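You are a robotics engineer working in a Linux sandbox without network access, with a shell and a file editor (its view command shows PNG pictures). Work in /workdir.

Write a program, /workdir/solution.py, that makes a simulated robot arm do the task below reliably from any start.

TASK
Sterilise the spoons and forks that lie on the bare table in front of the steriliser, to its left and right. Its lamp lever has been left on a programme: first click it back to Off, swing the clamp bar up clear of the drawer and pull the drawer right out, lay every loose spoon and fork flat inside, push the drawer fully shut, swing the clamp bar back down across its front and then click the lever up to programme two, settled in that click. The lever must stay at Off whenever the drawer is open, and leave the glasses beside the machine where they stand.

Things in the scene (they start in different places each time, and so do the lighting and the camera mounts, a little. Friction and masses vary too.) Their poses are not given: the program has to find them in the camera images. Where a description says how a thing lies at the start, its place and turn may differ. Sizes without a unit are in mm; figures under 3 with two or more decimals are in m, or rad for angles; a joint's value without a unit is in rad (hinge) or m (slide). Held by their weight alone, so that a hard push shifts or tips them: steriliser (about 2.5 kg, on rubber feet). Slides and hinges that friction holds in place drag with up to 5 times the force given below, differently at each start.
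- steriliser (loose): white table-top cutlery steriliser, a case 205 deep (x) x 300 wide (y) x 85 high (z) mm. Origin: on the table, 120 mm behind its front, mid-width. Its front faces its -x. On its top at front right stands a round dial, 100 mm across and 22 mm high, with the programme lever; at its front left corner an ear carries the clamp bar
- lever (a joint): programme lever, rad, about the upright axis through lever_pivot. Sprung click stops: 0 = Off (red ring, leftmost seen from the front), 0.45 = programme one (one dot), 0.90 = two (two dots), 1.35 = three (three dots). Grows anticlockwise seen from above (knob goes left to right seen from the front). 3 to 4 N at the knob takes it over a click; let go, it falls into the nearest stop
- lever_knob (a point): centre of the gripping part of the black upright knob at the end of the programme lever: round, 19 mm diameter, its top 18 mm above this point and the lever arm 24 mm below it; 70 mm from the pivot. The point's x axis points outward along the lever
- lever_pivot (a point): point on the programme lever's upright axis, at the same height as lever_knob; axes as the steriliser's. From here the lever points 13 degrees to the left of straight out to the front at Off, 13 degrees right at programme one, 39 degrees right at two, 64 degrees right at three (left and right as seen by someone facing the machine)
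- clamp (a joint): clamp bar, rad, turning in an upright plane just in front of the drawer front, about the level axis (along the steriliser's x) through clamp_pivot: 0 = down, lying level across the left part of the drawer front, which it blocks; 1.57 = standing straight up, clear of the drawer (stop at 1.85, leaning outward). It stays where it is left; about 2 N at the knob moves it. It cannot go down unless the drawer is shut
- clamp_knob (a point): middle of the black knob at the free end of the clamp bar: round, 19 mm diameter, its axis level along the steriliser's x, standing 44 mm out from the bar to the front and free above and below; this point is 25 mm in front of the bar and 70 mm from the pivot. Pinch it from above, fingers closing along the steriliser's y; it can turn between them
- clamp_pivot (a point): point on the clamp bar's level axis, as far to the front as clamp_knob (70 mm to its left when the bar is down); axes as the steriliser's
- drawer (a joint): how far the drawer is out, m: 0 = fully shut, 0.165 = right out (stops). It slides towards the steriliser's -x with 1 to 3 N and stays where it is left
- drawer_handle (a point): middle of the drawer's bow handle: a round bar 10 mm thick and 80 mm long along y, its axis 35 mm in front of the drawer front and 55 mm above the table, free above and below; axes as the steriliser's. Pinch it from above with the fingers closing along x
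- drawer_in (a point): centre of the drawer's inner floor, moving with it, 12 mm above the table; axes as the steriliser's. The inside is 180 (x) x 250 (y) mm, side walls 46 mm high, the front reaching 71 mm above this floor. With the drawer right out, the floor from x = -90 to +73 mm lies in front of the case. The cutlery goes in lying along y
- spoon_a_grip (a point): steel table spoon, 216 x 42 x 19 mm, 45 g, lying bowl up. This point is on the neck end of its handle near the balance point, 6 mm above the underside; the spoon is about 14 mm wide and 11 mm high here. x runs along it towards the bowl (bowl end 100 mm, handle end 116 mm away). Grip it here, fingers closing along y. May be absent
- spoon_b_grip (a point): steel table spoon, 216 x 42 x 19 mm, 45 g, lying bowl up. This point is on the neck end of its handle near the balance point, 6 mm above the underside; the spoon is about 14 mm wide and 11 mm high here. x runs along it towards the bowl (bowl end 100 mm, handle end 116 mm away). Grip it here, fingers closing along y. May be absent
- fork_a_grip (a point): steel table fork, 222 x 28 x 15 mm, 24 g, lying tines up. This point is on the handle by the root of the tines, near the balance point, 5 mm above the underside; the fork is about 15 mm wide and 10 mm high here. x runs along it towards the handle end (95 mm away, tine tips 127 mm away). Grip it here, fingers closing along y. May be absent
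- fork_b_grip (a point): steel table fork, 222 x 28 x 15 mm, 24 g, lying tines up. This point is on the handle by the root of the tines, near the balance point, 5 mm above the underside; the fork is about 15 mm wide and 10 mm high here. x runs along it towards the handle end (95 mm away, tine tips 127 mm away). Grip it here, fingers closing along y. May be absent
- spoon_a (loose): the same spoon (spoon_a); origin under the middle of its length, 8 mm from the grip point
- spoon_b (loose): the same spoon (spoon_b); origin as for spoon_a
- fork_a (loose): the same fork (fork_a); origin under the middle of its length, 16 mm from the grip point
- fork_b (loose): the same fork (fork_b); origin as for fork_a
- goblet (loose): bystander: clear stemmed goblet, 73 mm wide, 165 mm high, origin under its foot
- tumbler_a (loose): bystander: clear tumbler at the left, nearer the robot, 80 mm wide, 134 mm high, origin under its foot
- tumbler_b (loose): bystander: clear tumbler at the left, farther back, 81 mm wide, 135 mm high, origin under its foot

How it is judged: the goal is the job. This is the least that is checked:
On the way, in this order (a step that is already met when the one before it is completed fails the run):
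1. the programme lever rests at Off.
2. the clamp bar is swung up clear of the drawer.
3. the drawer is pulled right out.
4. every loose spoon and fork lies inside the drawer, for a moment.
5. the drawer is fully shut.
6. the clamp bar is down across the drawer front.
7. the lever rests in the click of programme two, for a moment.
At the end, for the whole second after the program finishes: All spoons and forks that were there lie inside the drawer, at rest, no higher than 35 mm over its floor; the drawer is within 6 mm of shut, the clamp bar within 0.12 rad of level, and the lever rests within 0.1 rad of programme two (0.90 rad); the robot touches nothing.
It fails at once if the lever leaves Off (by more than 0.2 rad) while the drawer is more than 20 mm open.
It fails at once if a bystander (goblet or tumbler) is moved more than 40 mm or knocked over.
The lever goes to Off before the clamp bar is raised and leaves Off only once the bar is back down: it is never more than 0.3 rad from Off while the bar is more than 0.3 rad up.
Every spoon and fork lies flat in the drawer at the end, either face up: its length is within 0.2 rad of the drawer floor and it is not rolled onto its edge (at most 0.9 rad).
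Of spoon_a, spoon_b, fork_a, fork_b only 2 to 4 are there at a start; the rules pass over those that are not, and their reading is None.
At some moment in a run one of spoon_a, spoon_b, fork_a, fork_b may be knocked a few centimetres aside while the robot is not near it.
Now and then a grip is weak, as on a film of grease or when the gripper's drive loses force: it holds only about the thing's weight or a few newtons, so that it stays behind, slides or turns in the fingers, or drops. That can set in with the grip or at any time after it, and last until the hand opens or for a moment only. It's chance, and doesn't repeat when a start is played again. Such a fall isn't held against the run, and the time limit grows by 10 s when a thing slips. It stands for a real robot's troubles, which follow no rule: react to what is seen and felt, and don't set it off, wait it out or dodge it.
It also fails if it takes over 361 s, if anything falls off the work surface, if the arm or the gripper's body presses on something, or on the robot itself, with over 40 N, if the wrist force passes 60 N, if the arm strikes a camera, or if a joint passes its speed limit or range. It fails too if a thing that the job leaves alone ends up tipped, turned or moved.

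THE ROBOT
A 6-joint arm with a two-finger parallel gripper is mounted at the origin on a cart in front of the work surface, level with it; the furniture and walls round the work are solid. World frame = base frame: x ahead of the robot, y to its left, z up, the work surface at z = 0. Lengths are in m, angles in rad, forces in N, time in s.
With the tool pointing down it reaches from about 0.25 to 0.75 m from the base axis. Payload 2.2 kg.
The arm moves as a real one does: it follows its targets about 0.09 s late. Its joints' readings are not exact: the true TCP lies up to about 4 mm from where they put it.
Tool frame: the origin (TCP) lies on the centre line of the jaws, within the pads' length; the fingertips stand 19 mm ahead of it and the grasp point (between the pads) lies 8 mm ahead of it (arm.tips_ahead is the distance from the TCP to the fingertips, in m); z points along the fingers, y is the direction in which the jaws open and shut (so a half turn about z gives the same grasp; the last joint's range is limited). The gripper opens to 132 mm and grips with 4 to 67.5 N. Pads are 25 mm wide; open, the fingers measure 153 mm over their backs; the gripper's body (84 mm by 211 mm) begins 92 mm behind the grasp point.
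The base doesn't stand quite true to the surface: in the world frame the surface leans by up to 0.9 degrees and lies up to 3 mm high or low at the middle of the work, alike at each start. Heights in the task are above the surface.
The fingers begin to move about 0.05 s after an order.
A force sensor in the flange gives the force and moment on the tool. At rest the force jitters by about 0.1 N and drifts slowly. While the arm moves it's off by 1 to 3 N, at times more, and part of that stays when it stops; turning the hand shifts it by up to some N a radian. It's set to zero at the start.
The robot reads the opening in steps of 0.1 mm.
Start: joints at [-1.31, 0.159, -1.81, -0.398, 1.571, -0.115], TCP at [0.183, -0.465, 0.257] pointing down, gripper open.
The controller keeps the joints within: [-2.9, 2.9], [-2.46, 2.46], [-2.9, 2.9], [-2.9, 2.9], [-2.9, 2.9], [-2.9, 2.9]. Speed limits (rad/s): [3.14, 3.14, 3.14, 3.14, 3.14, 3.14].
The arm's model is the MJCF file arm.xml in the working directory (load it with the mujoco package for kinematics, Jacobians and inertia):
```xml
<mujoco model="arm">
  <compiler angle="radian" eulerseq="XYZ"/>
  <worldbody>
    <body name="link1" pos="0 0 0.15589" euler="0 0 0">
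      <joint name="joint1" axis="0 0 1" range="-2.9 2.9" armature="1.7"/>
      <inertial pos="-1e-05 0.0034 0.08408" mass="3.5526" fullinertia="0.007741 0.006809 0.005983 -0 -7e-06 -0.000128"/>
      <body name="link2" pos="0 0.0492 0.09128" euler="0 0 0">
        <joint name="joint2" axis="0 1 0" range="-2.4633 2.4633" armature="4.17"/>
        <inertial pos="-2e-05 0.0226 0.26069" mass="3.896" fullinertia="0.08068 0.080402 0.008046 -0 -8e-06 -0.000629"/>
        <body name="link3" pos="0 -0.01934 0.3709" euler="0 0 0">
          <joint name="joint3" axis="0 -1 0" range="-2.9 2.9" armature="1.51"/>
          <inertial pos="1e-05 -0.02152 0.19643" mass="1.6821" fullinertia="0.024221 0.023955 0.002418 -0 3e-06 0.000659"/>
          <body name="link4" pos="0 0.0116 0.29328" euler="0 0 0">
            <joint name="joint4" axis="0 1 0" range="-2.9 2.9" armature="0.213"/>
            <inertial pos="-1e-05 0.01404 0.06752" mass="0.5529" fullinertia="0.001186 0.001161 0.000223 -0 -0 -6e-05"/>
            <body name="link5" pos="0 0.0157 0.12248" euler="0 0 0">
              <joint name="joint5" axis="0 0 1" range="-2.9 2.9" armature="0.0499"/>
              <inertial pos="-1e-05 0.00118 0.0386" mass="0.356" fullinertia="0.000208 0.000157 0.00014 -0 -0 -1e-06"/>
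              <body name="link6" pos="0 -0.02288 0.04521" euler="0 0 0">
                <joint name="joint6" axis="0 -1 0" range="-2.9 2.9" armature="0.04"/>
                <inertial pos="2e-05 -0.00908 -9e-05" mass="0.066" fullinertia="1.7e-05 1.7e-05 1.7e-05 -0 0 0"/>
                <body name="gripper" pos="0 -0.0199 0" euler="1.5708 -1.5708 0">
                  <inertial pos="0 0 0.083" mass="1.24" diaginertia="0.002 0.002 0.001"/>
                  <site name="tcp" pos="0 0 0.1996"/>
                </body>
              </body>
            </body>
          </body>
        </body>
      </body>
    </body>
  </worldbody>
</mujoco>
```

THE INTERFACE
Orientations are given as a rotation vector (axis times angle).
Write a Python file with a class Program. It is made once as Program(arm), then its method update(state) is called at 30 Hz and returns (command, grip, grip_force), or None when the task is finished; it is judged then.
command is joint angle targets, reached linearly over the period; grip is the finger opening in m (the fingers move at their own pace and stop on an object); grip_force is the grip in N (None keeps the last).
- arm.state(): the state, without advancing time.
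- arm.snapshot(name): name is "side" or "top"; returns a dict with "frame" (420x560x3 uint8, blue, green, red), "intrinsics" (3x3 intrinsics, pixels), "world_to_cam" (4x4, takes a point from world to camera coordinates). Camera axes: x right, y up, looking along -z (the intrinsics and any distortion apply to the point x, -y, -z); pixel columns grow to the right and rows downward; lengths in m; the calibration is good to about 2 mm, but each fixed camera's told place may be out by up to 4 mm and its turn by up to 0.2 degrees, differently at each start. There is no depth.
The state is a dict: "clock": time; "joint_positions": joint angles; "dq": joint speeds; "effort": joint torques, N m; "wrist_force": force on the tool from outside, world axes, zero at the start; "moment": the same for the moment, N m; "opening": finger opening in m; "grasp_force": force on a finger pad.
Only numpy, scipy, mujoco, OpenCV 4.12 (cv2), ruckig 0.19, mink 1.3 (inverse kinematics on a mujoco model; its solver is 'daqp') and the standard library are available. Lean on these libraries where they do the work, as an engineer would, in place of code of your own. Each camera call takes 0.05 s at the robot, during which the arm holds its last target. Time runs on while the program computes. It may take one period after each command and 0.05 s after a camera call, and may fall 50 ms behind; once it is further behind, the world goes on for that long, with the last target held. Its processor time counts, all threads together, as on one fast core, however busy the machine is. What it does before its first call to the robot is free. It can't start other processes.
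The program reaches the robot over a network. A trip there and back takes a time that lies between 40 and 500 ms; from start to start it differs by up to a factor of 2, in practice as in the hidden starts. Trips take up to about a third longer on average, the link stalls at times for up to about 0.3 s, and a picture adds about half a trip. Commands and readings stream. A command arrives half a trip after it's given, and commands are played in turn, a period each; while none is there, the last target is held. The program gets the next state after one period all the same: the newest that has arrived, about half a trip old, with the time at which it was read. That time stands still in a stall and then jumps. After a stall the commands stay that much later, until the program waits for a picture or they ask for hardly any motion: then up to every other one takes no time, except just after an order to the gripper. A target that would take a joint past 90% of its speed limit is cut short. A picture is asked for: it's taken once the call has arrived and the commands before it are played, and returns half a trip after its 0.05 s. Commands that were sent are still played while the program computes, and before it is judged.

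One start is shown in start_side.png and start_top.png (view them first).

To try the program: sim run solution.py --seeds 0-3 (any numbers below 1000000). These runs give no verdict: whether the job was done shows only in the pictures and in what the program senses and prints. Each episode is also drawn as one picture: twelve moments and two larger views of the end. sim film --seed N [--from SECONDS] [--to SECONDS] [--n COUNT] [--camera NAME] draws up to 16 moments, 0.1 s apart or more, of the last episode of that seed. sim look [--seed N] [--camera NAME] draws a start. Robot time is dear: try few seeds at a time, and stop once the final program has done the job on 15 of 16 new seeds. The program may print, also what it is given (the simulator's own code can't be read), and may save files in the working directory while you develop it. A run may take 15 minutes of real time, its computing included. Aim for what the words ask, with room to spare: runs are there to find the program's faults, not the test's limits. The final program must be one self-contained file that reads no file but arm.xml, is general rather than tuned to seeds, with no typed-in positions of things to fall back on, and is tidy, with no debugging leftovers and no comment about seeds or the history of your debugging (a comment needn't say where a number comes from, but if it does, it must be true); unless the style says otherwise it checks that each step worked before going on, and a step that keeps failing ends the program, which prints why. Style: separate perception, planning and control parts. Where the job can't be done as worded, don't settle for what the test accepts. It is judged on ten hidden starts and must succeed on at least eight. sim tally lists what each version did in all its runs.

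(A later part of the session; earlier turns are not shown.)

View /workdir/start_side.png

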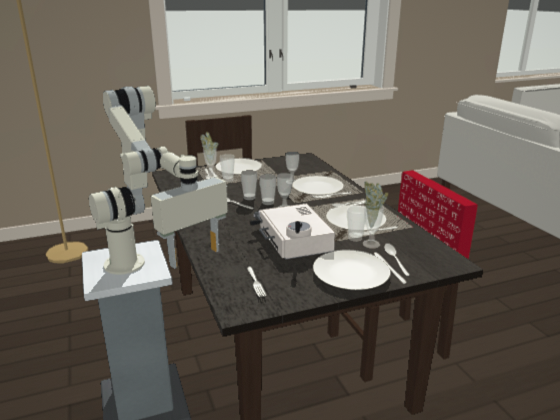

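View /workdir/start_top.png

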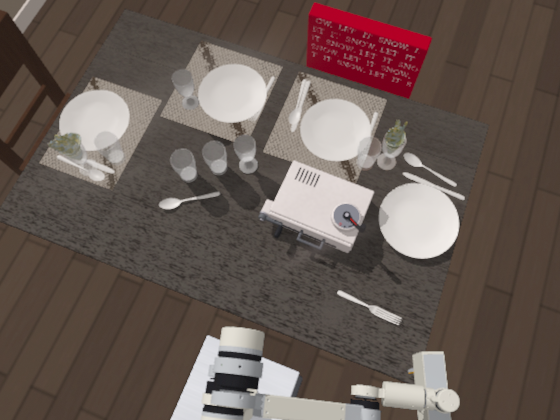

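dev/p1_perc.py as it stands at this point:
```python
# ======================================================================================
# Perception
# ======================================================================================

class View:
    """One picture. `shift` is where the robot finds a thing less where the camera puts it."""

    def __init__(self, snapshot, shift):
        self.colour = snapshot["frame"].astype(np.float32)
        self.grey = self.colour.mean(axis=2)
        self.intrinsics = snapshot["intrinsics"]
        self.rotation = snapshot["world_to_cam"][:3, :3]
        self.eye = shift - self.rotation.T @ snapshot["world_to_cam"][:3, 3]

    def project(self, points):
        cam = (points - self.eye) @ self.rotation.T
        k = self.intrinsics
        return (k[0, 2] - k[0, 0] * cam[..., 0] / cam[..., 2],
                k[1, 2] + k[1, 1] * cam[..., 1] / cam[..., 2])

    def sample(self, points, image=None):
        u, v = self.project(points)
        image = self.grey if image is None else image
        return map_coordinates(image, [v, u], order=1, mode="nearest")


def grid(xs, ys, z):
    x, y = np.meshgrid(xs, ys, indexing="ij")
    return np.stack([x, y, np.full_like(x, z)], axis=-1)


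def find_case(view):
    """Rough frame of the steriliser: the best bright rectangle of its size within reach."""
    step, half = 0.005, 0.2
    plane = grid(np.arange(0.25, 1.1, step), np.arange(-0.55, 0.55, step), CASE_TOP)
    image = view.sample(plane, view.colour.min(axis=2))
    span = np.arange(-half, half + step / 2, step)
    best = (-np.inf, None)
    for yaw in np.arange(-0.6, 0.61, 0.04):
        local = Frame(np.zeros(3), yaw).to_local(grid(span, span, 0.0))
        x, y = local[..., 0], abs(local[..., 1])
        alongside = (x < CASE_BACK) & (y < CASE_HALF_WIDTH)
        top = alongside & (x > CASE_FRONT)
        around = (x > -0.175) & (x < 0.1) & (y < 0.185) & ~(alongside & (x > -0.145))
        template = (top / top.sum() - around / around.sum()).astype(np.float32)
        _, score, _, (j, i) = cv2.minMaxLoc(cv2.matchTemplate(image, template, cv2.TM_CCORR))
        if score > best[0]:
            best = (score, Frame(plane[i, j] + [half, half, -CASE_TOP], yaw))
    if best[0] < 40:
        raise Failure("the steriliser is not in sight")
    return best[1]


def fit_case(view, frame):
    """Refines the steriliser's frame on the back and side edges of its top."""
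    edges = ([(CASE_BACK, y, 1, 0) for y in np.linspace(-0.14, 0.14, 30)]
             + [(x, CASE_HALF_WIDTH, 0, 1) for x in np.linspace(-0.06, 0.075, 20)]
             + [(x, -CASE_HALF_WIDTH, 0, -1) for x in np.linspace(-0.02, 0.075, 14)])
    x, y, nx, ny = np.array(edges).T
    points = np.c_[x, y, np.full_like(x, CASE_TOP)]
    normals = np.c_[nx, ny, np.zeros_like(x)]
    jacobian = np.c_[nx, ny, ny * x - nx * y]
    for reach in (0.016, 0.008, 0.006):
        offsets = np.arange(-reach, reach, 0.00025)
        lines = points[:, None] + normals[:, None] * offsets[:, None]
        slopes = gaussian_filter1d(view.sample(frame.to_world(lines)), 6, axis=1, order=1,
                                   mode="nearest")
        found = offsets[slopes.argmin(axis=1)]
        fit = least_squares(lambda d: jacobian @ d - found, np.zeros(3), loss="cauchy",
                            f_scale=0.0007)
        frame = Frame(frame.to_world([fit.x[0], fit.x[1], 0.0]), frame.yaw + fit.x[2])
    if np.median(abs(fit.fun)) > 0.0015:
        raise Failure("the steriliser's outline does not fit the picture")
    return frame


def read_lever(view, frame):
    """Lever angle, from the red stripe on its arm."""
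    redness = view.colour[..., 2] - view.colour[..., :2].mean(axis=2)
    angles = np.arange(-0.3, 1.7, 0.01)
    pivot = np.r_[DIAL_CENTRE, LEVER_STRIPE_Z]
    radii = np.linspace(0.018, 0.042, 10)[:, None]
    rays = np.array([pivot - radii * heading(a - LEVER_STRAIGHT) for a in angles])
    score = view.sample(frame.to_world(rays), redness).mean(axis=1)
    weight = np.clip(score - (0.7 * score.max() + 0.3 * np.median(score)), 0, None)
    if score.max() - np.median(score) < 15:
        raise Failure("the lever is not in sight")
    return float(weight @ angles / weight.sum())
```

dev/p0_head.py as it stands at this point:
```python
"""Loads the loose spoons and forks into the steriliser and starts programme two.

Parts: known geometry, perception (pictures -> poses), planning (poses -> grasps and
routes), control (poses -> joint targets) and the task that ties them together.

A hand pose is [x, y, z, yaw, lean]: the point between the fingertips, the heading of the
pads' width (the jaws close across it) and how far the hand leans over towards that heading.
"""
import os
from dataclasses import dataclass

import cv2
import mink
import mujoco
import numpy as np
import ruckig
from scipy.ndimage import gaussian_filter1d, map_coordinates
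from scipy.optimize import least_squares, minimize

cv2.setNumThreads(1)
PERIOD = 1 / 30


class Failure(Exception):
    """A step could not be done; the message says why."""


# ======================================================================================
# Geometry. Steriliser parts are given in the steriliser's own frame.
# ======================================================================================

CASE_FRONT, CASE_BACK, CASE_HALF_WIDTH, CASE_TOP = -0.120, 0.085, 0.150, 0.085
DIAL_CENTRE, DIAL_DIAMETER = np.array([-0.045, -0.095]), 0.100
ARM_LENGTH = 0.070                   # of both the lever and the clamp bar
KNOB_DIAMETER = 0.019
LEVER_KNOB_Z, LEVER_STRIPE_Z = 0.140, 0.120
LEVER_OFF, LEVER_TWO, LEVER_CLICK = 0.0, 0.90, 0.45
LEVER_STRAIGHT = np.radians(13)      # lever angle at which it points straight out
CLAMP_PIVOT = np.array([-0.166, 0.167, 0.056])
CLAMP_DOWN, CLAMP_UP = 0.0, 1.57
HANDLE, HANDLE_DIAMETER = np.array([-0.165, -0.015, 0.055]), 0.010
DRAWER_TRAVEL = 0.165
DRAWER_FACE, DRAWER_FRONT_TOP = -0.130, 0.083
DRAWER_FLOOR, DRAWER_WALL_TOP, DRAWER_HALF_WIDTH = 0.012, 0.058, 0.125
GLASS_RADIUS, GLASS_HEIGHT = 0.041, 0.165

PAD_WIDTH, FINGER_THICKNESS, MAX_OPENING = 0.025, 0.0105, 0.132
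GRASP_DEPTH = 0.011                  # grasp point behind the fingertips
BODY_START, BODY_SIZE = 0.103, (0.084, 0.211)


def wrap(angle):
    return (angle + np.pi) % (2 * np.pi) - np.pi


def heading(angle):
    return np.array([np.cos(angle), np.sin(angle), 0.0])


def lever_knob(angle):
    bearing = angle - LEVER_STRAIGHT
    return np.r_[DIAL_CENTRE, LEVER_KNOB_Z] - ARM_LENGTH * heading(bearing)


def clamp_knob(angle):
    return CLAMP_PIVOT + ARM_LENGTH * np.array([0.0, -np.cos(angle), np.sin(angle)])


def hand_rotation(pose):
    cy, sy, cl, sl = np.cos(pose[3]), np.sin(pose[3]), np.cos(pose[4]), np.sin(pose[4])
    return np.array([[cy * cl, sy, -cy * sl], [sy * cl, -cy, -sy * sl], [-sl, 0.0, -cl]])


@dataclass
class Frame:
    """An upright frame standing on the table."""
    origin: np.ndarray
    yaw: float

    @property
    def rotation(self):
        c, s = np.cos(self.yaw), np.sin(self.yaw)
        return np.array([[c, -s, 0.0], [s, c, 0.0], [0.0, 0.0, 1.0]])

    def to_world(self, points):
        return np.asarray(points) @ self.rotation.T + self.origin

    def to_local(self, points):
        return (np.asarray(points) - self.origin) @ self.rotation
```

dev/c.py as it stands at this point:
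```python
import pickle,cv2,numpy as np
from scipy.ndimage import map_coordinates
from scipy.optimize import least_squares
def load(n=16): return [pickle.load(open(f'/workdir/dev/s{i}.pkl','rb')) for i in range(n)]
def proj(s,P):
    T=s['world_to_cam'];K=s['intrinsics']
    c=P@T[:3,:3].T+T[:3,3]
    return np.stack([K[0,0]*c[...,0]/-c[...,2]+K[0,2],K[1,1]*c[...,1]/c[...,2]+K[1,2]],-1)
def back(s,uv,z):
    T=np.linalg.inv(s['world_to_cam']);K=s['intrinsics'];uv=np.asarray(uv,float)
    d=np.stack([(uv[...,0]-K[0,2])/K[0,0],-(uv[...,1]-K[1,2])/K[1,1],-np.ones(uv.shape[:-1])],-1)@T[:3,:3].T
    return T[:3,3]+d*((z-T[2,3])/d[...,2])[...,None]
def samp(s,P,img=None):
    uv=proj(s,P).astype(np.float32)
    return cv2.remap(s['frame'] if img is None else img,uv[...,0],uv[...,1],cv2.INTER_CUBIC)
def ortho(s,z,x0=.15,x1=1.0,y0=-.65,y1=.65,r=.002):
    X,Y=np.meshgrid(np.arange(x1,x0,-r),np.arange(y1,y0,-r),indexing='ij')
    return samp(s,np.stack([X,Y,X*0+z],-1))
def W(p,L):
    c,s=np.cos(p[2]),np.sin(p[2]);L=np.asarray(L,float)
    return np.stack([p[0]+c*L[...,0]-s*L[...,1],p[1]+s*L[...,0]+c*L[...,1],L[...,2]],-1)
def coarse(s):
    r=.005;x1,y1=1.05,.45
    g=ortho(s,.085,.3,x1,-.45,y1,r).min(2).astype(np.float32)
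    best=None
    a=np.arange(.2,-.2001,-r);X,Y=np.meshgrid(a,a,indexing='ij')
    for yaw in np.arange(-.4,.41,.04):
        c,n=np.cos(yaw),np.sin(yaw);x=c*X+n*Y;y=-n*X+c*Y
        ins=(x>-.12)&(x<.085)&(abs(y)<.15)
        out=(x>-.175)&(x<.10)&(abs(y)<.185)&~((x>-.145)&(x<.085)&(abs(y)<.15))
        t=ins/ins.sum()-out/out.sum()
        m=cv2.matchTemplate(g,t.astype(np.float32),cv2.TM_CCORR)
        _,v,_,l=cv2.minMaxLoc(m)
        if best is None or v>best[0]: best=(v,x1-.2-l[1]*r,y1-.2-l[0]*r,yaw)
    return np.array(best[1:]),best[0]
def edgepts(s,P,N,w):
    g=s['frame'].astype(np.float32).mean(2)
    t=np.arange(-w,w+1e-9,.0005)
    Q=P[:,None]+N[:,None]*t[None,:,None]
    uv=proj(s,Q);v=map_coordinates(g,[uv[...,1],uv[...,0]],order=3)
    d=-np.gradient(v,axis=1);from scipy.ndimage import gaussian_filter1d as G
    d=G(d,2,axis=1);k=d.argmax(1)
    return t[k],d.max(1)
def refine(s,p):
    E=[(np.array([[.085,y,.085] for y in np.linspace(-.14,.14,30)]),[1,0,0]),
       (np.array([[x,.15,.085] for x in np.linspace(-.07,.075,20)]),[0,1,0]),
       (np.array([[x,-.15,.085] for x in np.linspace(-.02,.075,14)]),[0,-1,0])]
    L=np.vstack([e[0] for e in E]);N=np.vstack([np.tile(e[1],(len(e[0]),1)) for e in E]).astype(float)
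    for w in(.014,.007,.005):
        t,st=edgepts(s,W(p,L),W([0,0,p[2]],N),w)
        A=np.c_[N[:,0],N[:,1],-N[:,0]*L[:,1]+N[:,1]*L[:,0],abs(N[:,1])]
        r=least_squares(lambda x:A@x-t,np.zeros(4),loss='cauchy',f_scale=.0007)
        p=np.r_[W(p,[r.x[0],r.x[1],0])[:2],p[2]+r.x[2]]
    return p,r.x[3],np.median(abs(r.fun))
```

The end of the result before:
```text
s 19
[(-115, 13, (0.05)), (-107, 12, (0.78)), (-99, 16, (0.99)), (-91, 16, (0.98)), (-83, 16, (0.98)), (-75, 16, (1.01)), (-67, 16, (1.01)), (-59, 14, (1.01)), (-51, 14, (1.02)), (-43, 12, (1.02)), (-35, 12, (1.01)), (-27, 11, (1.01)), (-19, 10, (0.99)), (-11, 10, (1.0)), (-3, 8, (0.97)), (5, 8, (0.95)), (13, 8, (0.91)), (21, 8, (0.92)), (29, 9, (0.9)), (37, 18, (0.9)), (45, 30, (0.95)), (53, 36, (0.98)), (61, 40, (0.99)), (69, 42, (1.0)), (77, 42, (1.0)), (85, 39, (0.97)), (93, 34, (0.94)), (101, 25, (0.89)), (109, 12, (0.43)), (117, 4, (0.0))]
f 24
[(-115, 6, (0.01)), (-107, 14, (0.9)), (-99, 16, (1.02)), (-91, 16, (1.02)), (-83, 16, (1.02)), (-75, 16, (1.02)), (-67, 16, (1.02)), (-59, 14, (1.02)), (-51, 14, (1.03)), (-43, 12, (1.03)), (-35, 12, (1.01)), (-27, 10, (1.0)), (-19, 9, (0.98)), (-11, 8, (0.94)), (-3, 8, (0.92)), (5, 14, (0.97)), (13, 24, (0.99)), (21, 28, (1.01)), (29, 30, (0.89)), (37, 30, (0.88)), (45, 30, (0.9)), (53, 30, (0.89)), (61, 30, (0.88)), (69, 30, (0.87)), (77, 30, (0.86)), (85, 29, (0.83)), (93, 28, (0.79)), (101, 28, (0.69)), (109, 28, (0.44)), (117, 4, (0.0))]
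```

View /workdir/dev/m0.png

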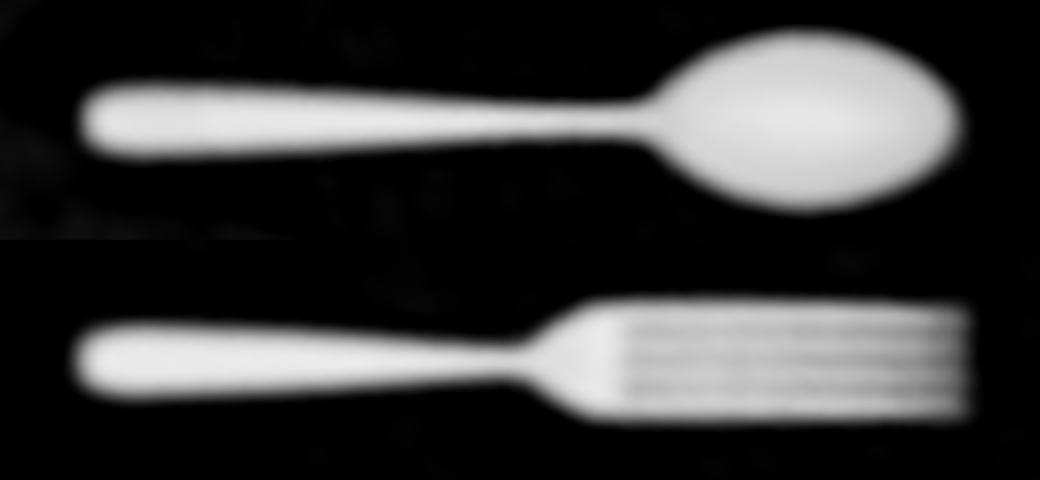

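```bash
cd /workdir/dev; python - <<'E'
s=open('p0_head.py').read()
s+='''@dataclass(eq=False)
class Kind:
    """A kind of cutlery; x runs from the middle of its length towards the bowl or tines."""
    name: str
    grip: float
    stations: np.ndarray
    widths: np.ndarray

    @property
    def half_length(self):
        return self.stations[-1]

    def width(self, x):
        return np.interp(x, self.stations, self.widths)

    def depth_inside(self, x, y):
        """How far (x, y) lies inside the outline; negative outside."""
        return np.minimum(self.width(x) / 2 - abs(y), self.half_length - abs(x))


KINDS = (
    Kind("spoon", 0.008, *np.array([[-108, -100, -70, -40, -5, 31, 45, 60, 72, 85, 100, 108],
                                    [10, 16, 16, 12, 8, 8, 30, 40, 42, 39, 26, 10]]) / 1000),
    Kind("fork", -0.016, *np.array([[-111, -103, -70, -40, -3, 13, 25, 111],
                                    [10, 16, 16, 12, 8, 24, 28, 27]]) / 1000))
PIECE_MID_HEIGHT = 0.007


@dataclass(eq=False)
class Piece:
    """A spoon or fork; `centre` is on its centre line, `slope` raises its head end."""
    kind: Kind
    centre: np.ndarray
    yaw: float
    slope: float = 0.0

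    def points(self, x, y=0.0):
        along = np.cos(self.slope) * heading(self.yaw) + [0.0, 0.0, np.sin(self.slope)]
        return (self.centre + np.multiply.outer(x, along)
                + np.multiply.outer(y, heading(self.yaw + np.pi / 2)))

    def outline(self):
        x = np.linspace(-self.kind.half_length, self.kind.half_length, 38)
        return np.vstack([self.points(x, side * self.kind.width(x)) for side in (-0.5, 0, 0.5)])


@dataclass
class Machine:
    """The steriliser as last seen."""
    frame: Frame
    lever: float
    clamp: float
    drawer: float

    def hand_pose(self, point, yaw):
        return np.r_[self.frame.to_world(point), self.frame.yaw + yaw, 0.0]


'''
open('p0_head.py','w').write(s)

s=open('p1_perc.py').read()
a=s.index('def find_case');b=s.index('def read_lever')
s=s[:a]+'''def peaks(score, count, radius):
    """Indices of the highest points of a score map, at least `radius` cells apart."""
    score = score.copy()
    for _ in range(count):
        i, j = np.unravel_index(score.argmax(), score.shape)
        yield i, j
        cv2.circle(score, (int(j), int(i)), radius, -1e9, -1)


def best_match(image, templates):
    """For each place of a template's centre: the best correlation, and with which template."""
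    padded = np.pad(image, templates[0].shape[0] // 2, mode="edge").astype(np.float32)
    scores = np.array([cv2.matchTemplate(padded, t.astype(np.float32), cv2.TM_CCORR)
                       for t in templates])
    return scores.max(axis=0), scores.argmax(axis=0)


def find_case(view, table_z):
    """The steriliser's frame: the bright rectangle within reach whose edges fit its top."""
    step = 0.006
    plane = grid(np.arange(0.4, 0.95, step), np.arange(-0.4, 0.4, step), table_z + CASE_TOP)
    span = step * np.arange(-34, 35)
    yaws, templates = np.arange(-0.5, 0.51, 0.05), []
    for yaw in yaws:
        local = Frame(np.zeros(3), yaw).to_local(grid(span, span, 0.0))
        x, y = local[..., 0], abs(local[..., 1])
        dial = np.linalg.norm(local[..., :2] - DIAL_CENTRE, axis=-1) < 0.04
        top = (x > CASE_FRONT) & (x < CASE_BACK) & (y < CASE_HALF_WIDTH)
        around = (x > -0.08) & (x < CASE_BACK + 0.02) & (y < CASE_HALF_WIDTH + 0.025) & ~top
        top &= ~dial
        templates.append(top / top.sum() - 0.7 * around / around.sum() - 0.3 * dial / dial.sum())
    score, which = best_match(view.sample(plane, view.colour.min(axis=2)), templates)
    for i, j in peaks(score, 4, 5):
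        frame, support = fit_case(view, Frame(plane[i, j] - [0, 0, CASE_TOP], yaws[which[i, j]]))
        if support > 0.7:
            return frame
    raise Failure("the steriliser is not in sight")


def edge_offsets(view, points, normals, reach):
    """Where, along each normal, the picture falls most steeply from bright to dark."""
    offsets = np.arange(-reach, reach, 0.00025)
    profiles = view.sample(points[:, None] + normals[:, None] * offsets[:, None])
    return offsets[gaussian_filter1d(profiles, 6, axis=1, order=1, mode="nearest").argmin(axis=1)]


def fit_case(view, frame):
    """Refines the frame on the back and side edges of the top; also the share that fit."""
    edges = ([(CASE_BACK, y, 1, 0) for y in np.linspace(-0.14, 0.14, 30)]
             + [(x, CASE_HALF_WIDTH, 0, 1) for x in np.linspace(-0.06, 0.075, 20)]
             + [(x, -CASE_HALF_WIDTH, 0, -1) for x in np.linspace(-0.02, 0.075, 14)])
    x, y, nx, ny = np.array(edges).T
    points = np.c_[x, y, np.full_like(x, CASE_TOP)]
    normals = np.c_[nx, ny, np.zeros_like(x)]
    jacobian = np.c_[nx, ny, ny * x - nx * y]
    for reach in (0.018, 0.008, 0.006):
        found = edge_offsets(view, frame.to_world(points), normals @ frame.rotation.T, reach)
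        fit = least_squares(lambda d: jacobian @ d - found, np.zeros(3), loss="cauchy",
                            f_scale=reach / 8)
        frame = Frame(frame.to_world([fit.x[0], fit.x[1], 0.0]), frame.yaw + fit.x[2])
    return frame, np.mean(abs(fit.fun) < 0.0015)


def align_side_view(view, frame):
    """Shifts the side picture's centre so that the case's edges lie where they should."""
    edges = ([((CASE_BACK, y, CASE_TOP), (1, 0, 0), (0, 1, 0)) for y in np.linspace(-.14, 0, 14)]
             + [((x, CASE_HALF_WIDTH, CASE_TOP), (0, 0, 1), (1, 0, 0))
                for x in np.linspace(-0.07, 0.04, 14)]
             + [((x, -CASE_HALF_WIDTH, CASE_TOP), (0, 0, -1), (1, 0, 0))
                for x in np.linspace(0.02, 0.075, 14)]
             + [((CASE_BACK, -CASE_HALF_WIDTH, z), (1, 0, 0), (0, 0, 1))
                for z in np.linspace(0.02, 0.07, 10)])
    points, normals, tangents = np.array(edges).transpose(1, 0, 2) @ frame.rotation.T
    points = points + frame.origin
    for reach in (0.018, 0.01, 0.008):
        seen = points + normals * edge_offsets(view, points, normals, reach)[:, None]
        along = view.project(points + 0.01 * tangents) - view.project(points)
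        across = along[:, ::-1] * [1, -1] / np.linalg.norm(along, axis=1)[:, None]
        error = np.sum((view.project(seen) - view.project(points)) * across, axis=1)
        view.centre = view.centre + least_squares(
            lambda d: across @ d - error, np.zeros(2), loss="cauchy", f_scale=0.4).x


'''+s[b:]
s=s.replace('''        self.intrinsics = snapshot["intrinsics"]
''','''        self.focal = snapshot["intrinsics"].diagonal()[:2] * [-1, 1]
        self.centre = snapshot["intrinsics"][:2, 2]
''').replace('''        k = self.intrinsics
        return (k[0, 2] - k[0, 0] * cam[..., 0] / cam[..., 2],
                k[1, 2] + k[1, 1] * cam[..., 1] / cam[..., 2])
''','''        return self.centre + self.focal * cam[..., :2] / cam[..., 2:]
''').replace('''        u, v = self.project(points)
        image = self.grey if image is None else image
        return map_coordinates(image, [v, u], order=1, mode="nearest")''','''        pixels = self.project(points)
        image = self.grey if image is None else image
        return map_coordinates(image, [pixels[..., 1], pixels[..., 0]], order=1, mode="nearest")''')
s+='''def read_clamp(views, frame):
    """Clamp angle: where its black knob is darkest in both pictures."""
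    angles = np.arange(-0.2, 2.0, 0.01)
    patch = grid(np.linspace(-0.014, 0.016, 8), [0.0], 0.0).reshape(-1, 3)
    patch = np.vstack([patch + d for d in ([0, 0, 0], [0, .005, 0], [0, -.005, 0],
                                           [0, 0, .005], [0, 0, -.005])])
    knobs = frame.to_world(np.array([clamp_knob(a) + patch for a in angles]))
    brightness = sum(np.log(view.sample(knobs) + 10).mean(axis=1) for view in views)
    return float(angles[gaussian_filter1d(brightness, 3).argmin()])


def read_drawer(view, frame):
    """How far the drawer is out: the foremost bright strip is the top of its front."""
    travel = np.arange(-0.02, DRAWER_TRAVEL + 0.03, 0.0005)
    strip = grid(DRAWER_FACE - travel, np.linspace(-0.135, 0.075, 30), DRAWER_FRONT_TOP)
    profile = np.median(view.sample(frame.to_world(strip)), axis=1)
    white = np.median(view.sample(frame.to_world(grid([-0.05, 0.0], [0.0, 0.05, 0.1], CASE_TOP))))
    bright = np.flatnonzero(profile > 0.8 * white)
    if len(bright) == 0:
        raise Failure("the drawer is not in sight")
    fall = gaussian_filter1d(profile, 2, order=1)
    near = np.arange(max(bright[-1] - 8, 0), min(bright[-1] + 8, len(travel)))
    return float(travel[near[fall[near].argmin()]])


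def read_machine(top, side, table_z):
    frame = find_case(top, table_z)
    align_side_view(side, frame)
    return Machine(frame, read_lever(top, frame), read_clamp((top, side), frame),
                   read_drawer(top, frame))


def find_glasses(view, table_z):
    """Places of the glasses: each foot is a disc brighter than what lies all round it."""
    step = 0.003
    plane = grid(np.arange(0.25, 0.92, step), np.arange(-0.65, 0.7, step), table_z + 0.008)
    image = view.sample(plane)
    span = step * np.arange(-14, 15)
    x, y = np.meshgrid(span, span, indexing="ij")
    radius, sector = np.hypot(x, y), np.floor(np.arctan2(y, x) / (np.pi / 6)) % 12
    contrasts = []
    for k in range(12):
        inner = (sector == k) & (radius > 0.018) & (radius < 0.027)
        outer = (sector == k) & (radius > 0.033) & (radius < 0.042)
        kernel = inner / inner.sum() - outer / outer.sum()
        contrasts.append(cv2.filter2D(image, -1, kernel.astype(np.float32)))
    score = np.sort(contrasts, axis=0)[3:7].mean(axis=0)
    return [plane[i, j] - [0, 0, 0.008] for i, j in peaks(score, 6, 18) if score[i, j] > 14]


def machine_mask(view, machine):
    """The pixels that the steriliser and its drawer cover."""
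    mask = np.zeros(view.grey.shape, np.uint8)
    for low, high in machine_boxes(machine):
        corners = np.array(list(product(*zip(low - 0.002, high + 0.002))))
        hull = cv2.convexHull(view.project(machine.frame.to_world(corners)).astype(np.float32))
        cv2.fillConvexPoly(mask, np.round(hull).astype(np.int32), 1)
    return mask > 0


def silhouette_samples(kind):
    """Points on and beside a piece, and how bright each should be, from 0 to 1."""
    x, y = np.meshgrid(np.arange(-0.120, 0.1201, 0.003), np.arange(-0.03, 0.0301, 0.002))
    depth = kind.depth_inside(x, y)
    near = depth > -0.008
    return x[near], y[near], np.clip(0.5 + depth[near] / 0.006, 0, 1)


SILHOUETTES = {kind: silhouette_samples(kind) for kind in KINDS}


def piece_templates(step):
    span = step * np.arange(-round(0.12 / step), round(0.12 / step) + 1)
    labels, templates = list(product(KINDS, np.arange(0, 2 * np.pi, np.pi / 30))), []
    for kind, yaw in labels:
        local = Frame(np.zeros(3), yaw).to_local(grid(span, span, 0.0))
        depth = kind.depth_inside(local[..., 0], local[..., 1])
        on, beside = (depth > 0) / kind.width(local[..., 0]), (depth < -0.003) & (depth > -0.012)
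        templates.append(on / on.sum() - 0.6 * beside / beside.sum())
    return labels, templates


PIECE_STEP = 0.004
PIECE_LABELS, PIECE_TEMPLATES = piece_templates(PIECE_STEP)


def fit_flat_piece(view, brightness, known, guess):
    """Fits a level piece to a brightness picture (0 ground, 1 steel); also the misfit."""
    x, y, expected = SILHOUETTES[guess.kind]

    def moved(d):
        return Piece(guess.kind, guess.centre + [d[0], d[1], 0.0], guess.yaw + 10 * d[2])

    def residuals(d):
        points = moved(d).points(x, y)
        seen = view.sample(points, known)
        return seen * (view.sample(points, brightness) - expected) + 0.25 * (1 - seen)

    fit = least_squares(residuals, np.zeros(3), loss="soft_l1", f_scale=0.3, x_scale=0.003,
                        jac=lambda d: np.transpose([(residuals(d + h) - residuals(d - h)) / 0.002
                                                    for h in 0.001 * np.eye(3)]), max_nfev=15)
    return moved(fit.x), np.mean(abs(fit.fun))


def find_table_pieces(view, machine, table):
    """The spoons and forks on the table that lie within reach and not behind the machine."""
    plane = grid(np.arange(0.15, 0.85, PIECE_STEP), np.arange(-0.7, 0.7, PIECE_STEP), 0.0)
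    plane[..., 2] = table.height(plane) + PIECE_MID_HEIGHT
    radius = np.linalg.norm(plane[..., :2], axis=-1)
    region = ((radius > 0.24) & (radius < 0.8)
              & (machine.frame.to_local(plane)[..., 0] < CASE_BACK))
    ground, steel = np.percentile(view.sample(plane[region]), [40, 97])
    known = 1 - machine_mask(view, machine).astype(np.float32)
    brightness = np.clip((view.grey - ground) / (steel - ground), 0, 1) * known
    broad = cv2.morphologyEx(brightness, cv2.MORPH_OPEN, np.ones((15, 15), np.uint8))
    score, which = best_match(view.sample(plane, brightness - broad), PIECE_TEMPLATES)
    fits = []
    for i, j in peaks(score * region, 12, 6):
        if score[i, j] < 0.35:
            break
        yaw = PIECE_LABELS[which[i, j]][1]
        fits += [fit_flat_piece(view, brightness, known, Piece(kind, plane[i, j], yaw + turn))
                 for kind in KINDS for turn in (0, np.pi)]
    return distinct([fit for fit in fits if fit[1] < 0.2])


def distinct(fits):
    """The best of each group of (piece, misfit) that describe the same piece."""
    pieces = []
    for piece, _ in sorted(fits, key=lambda fit: fit[1]):
        spine = piece.points(np.linspace(-0.1, 0.1, 21))[:, :2]
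        if all(np.mean(cdist(spine, other.outline()[:, :2]).min(axis=1) < 0.006) < 0.5
               for other in pieces):
            pieces.append(piece)
    return pieces


'''
open('p1_perc.py','w').write(s)
s=open('p0_head.py').read()
s=s.replace("from dataclasses import dataclass\n","from dataclasses import dataclass\nfrom itertools import product\n").replace("least_squares, minimize","least_squares\nfrom scipy.spatial.distance import cdist")
s+='''def machine_boxes(machine):
    """Corners (low, high) of the boxes that make up the steriliser, in its own frame."""
    face, half = DRAWER_FACE - machine.drawer, DRAWER_HALF_WIDTH
    bar = np.array([CLAMP_PIVOT, clamp_knob(machine.clamp)])
    knob, handle = lever_knob(machine.lever), HANDLE - [machine.drawer, 0, 0]
    return np.array([
        [(CASE_FRONT, -CASE_HALF_WIDTH, 0), (CASE_BACK, CASE_HALF_WIDTH, CASE_TOP)],
        [(-0.135, CASE_HALF_WIDTH, 0), (-0.083, 0.176, CASE_TOP)],                    # ear
        [(*DIAL_CENTRE - 0.05, CASE_TOP), (*DIAL_CENTRE + 0.05, 0.123)],
        [knob - (0.01, 0.01, 0.03), knob + (0.01, 0.01, 0.018)],
        [bar.min(axis=0) + (0.012, -0.012, -0.012), bar.max(axis=0) + (0.03, 0.012, 0.012)],
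        [bar[1] - (0.022, 0.01, 0.01), bar[1] + (0.022, 0.01, 0.01)],
        [handle - (0.005, 0.045, 0.005), handle + (0.035, 0.045, 0.005)],
        [(face, -0.146, 0), (face + 0.01, 0.146, DRAWER_FRONT_TOP)],
        [(face, half, 0), (CASE_FRONT, half + 0.005, DRAWER_WALL_TOP)],
        [(face, -half - 0.005, 0), (CASE_FRONT, -half, DRAWER_WALL_TOP)],
        [(face, -half, 0), (CASE_FRONT, half, DRAWER_FLOOR)]])


class Table:
    """The table's height as the arm finds it: a plane through the places touched so far."""

    def __init__(self):
        self.touches = []
        self.plane = np.zeros(3)

    def add(self, point):
        self.touches.append(point)
        x, y, z = np.transpose(self.touches)
        rows = np.vstack([np.c_[x, y, np.ones_like(x)], 0.08 * np.eye(3)[:2]])
        self.plane = np.linalg.lstsq(rows, np.r_[z, 0, 0], rcond=None)[0]

    def height(self, points):
        return np.asarray(points)[..., :2] @ self.plane[:2] + self.plane[2]


'''
open('p0_head.py','w').write(s)
E
cat p0_head.py p1_perc.py p2_plan.py p3_ctrl.py > lib.py
cat > tp.py <<'E'
from lib import *
import lib,pickle,time,sys,glob
np.set_printoptions(precision=3,suppress=True,linewidth=200)
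a,b=map(int,sys.argv[1:3])
D=[pickle.load(open(f's{i}.pkl','rb')) for i in range(a,b)]
S=[(d['top'],d['side']) for d in D]+(pickle.load(open('log14.pkl','rb'))[1][2::2] if a==0 else [])
od=lib.distinct
def dd(f):
    r=od(f);print('   misfit',[(p.kind.name,round(e,2)) for p,e in f if p in r],end='');return r
lib.distinct=dd
ims=[]
for n,(t,s) in enumerate(S):
    t0=time.time();top=View(t,np.zeros(3));side=View(s,np.zeros(3));m=read_machine(top,side,0.);t1=time.time()
    G=find_glasses(top,0);P=find_table_pieces(top,m,Table());t2=time.time()
    print(n+a,m.frame.origin[:2],np.array([m.frame.yaw,m.lever,m.clamp,m.drawer]),len(G),round(t1-t0,2),round(t2-t1,2))
    im=cv2.resize(t['frame'],None,fx=1.25,fy=1.25)
    for g in G: cv2.circle(im,tuple((top.project(g)*1.25).round().astype(int)),12,(0,255,255),1)
    for p in P:
        q=(top.project(p.points(np.array([-.11,.11])))*1.25).round().astype(int);c=(0,0,255) if p.kind.name=='spoon' else (255,0,0)
        cv2.line(im,tuple(q[0]),tuple(q[1]),c,1);cv2.circle(im,tuple(q[1]),4,c,-1)
    ims.append(im[130:470,130:600])
while len(ims)%4: ims.append(ims[0]*0)
cv2.imwrite('m0.png',np.vstack([np.hstack(ims[i:i+4]) for i in range(0,len(ims),4)]))
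E
python tp.py 0 16 | sed 's/np.float64//g'
```

View /workdir/dev/m0.png

```text
   misfit [('spoon', (0.08)), ('spoon', (0.07))]0 [ 0.639 -0.007] [ 0.014  0.9   -0.02   0.002] 6 0.12 2.72
   misfit [('fork', (0.12)), ('spoon', (0.09)), ('fork', (0.13))]1 [ 0.675 -0.004] [ 0.098  0.893 -0.07   0.002] 6 0.07 3.27
   misfit [('fork', (0.11)), ('fork', (0.11)), ('spoon', (0.07)), ('spoon', (0.08))]2 [0.746 0.087] [-0.094  0.468 -0.04   0.001] 6 0.07 2.39
   misfit [('spoon', (0.07)), ('fork', (0.13)), ('fork', (0.1))]3 [ 0.743 -0.045] [-0.018  0.894 -0.04   0.001] 6 0.07 2.42
   misfit [('spoon', (0.06)), ('fork', (0.09)), ('fork', (0.1))]4 [0.701 0.08 ] [-0.058  0.429 -0.03   0.   ] 6 0.07 2.34
   misfit [('fork', (0.11)), ('fork', (0.1))]5 [0.663 0.101] [-0.052  0.423 -0.07   0.002] 6 0.07 2.46
   misfit [('spoon', (0.07)), ('fork', (0.11))]6 [0.68  0.104] [-0.027  1.359 -0.05   0.002] 6 0.07 2.42
   misfit [('fork', (0.1)), ('fork', (0.11)), ('spoon', (0.07))]7 [0.675 0.064] [-0.089  0.887 -0.06   0.002] 6 0.07 2.38
   misfit [('spoon', (0.06)), ('fork', (0.11))]8 [ 0.724 -0.026] [-0.064  0.433 -0.04   0.001] 6 0.07 2.42
   misfit [('spoon', (0.06)), ('spoon', (0.06)), ('fork', (0.1)), ('fork', (0.09))]9 [0.703 0.044] [-0.094  1.341 -0.07   0.001] 6 0.08 2.39
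   misfit [('spoon', (0.07)), ('fork', (0.12)), ('spoon', (0.08))]10 [0.703 0.041] [-0.083  0.898 -0.04   0.001] 6 0.07 2.35
   misfit [('fork', (0.12)), ('spoon', (0.12))]11 [0.686 0.018] [-0.044  1.34  -0.1    0.   ] 6 0.07 2.58
   misfit [('fork', (0.1)), ('spoon', (0.09)), ('fork', (0.11))]12 [0.728 0.057] [-0.013  0.897 -0.05   0.001] 6 0.08 2.42
   misfit [('spoon', (0.07)), ('fork', (0.09))]13 [0.673 0.063] [ 0.094  0.44  -0.07   0.001] 6 0.07 2.58
   misfit [('spoon', (0.07)), ('fork', (0.12))]14 [ 0.713 -0.017] [-0.032  1.369 -0.04   0.001] 6 0.07 2.6
   misfit [('spoon', (0.07)), ('fork', (0.11)), ('fork', (0.11)), ('spoon', (0.06))]15 [0.682 0.018] [ 0.015  0.901 -0.08   0.002] 6 0.07 2.79
   misfit [('spoon', (0.07)), ('fork', (0.12))]16 [ 0.712 -0.017] [-0.037 -0.05  -0.03   0.   ] 6 0.08 3.0
   misfit [('spoon', (0.08)), ('fork', (0.12))]17 [0.701 0.008] [-0.104 -0.041  0.96   0.   ] 6 0.07 2.56
```

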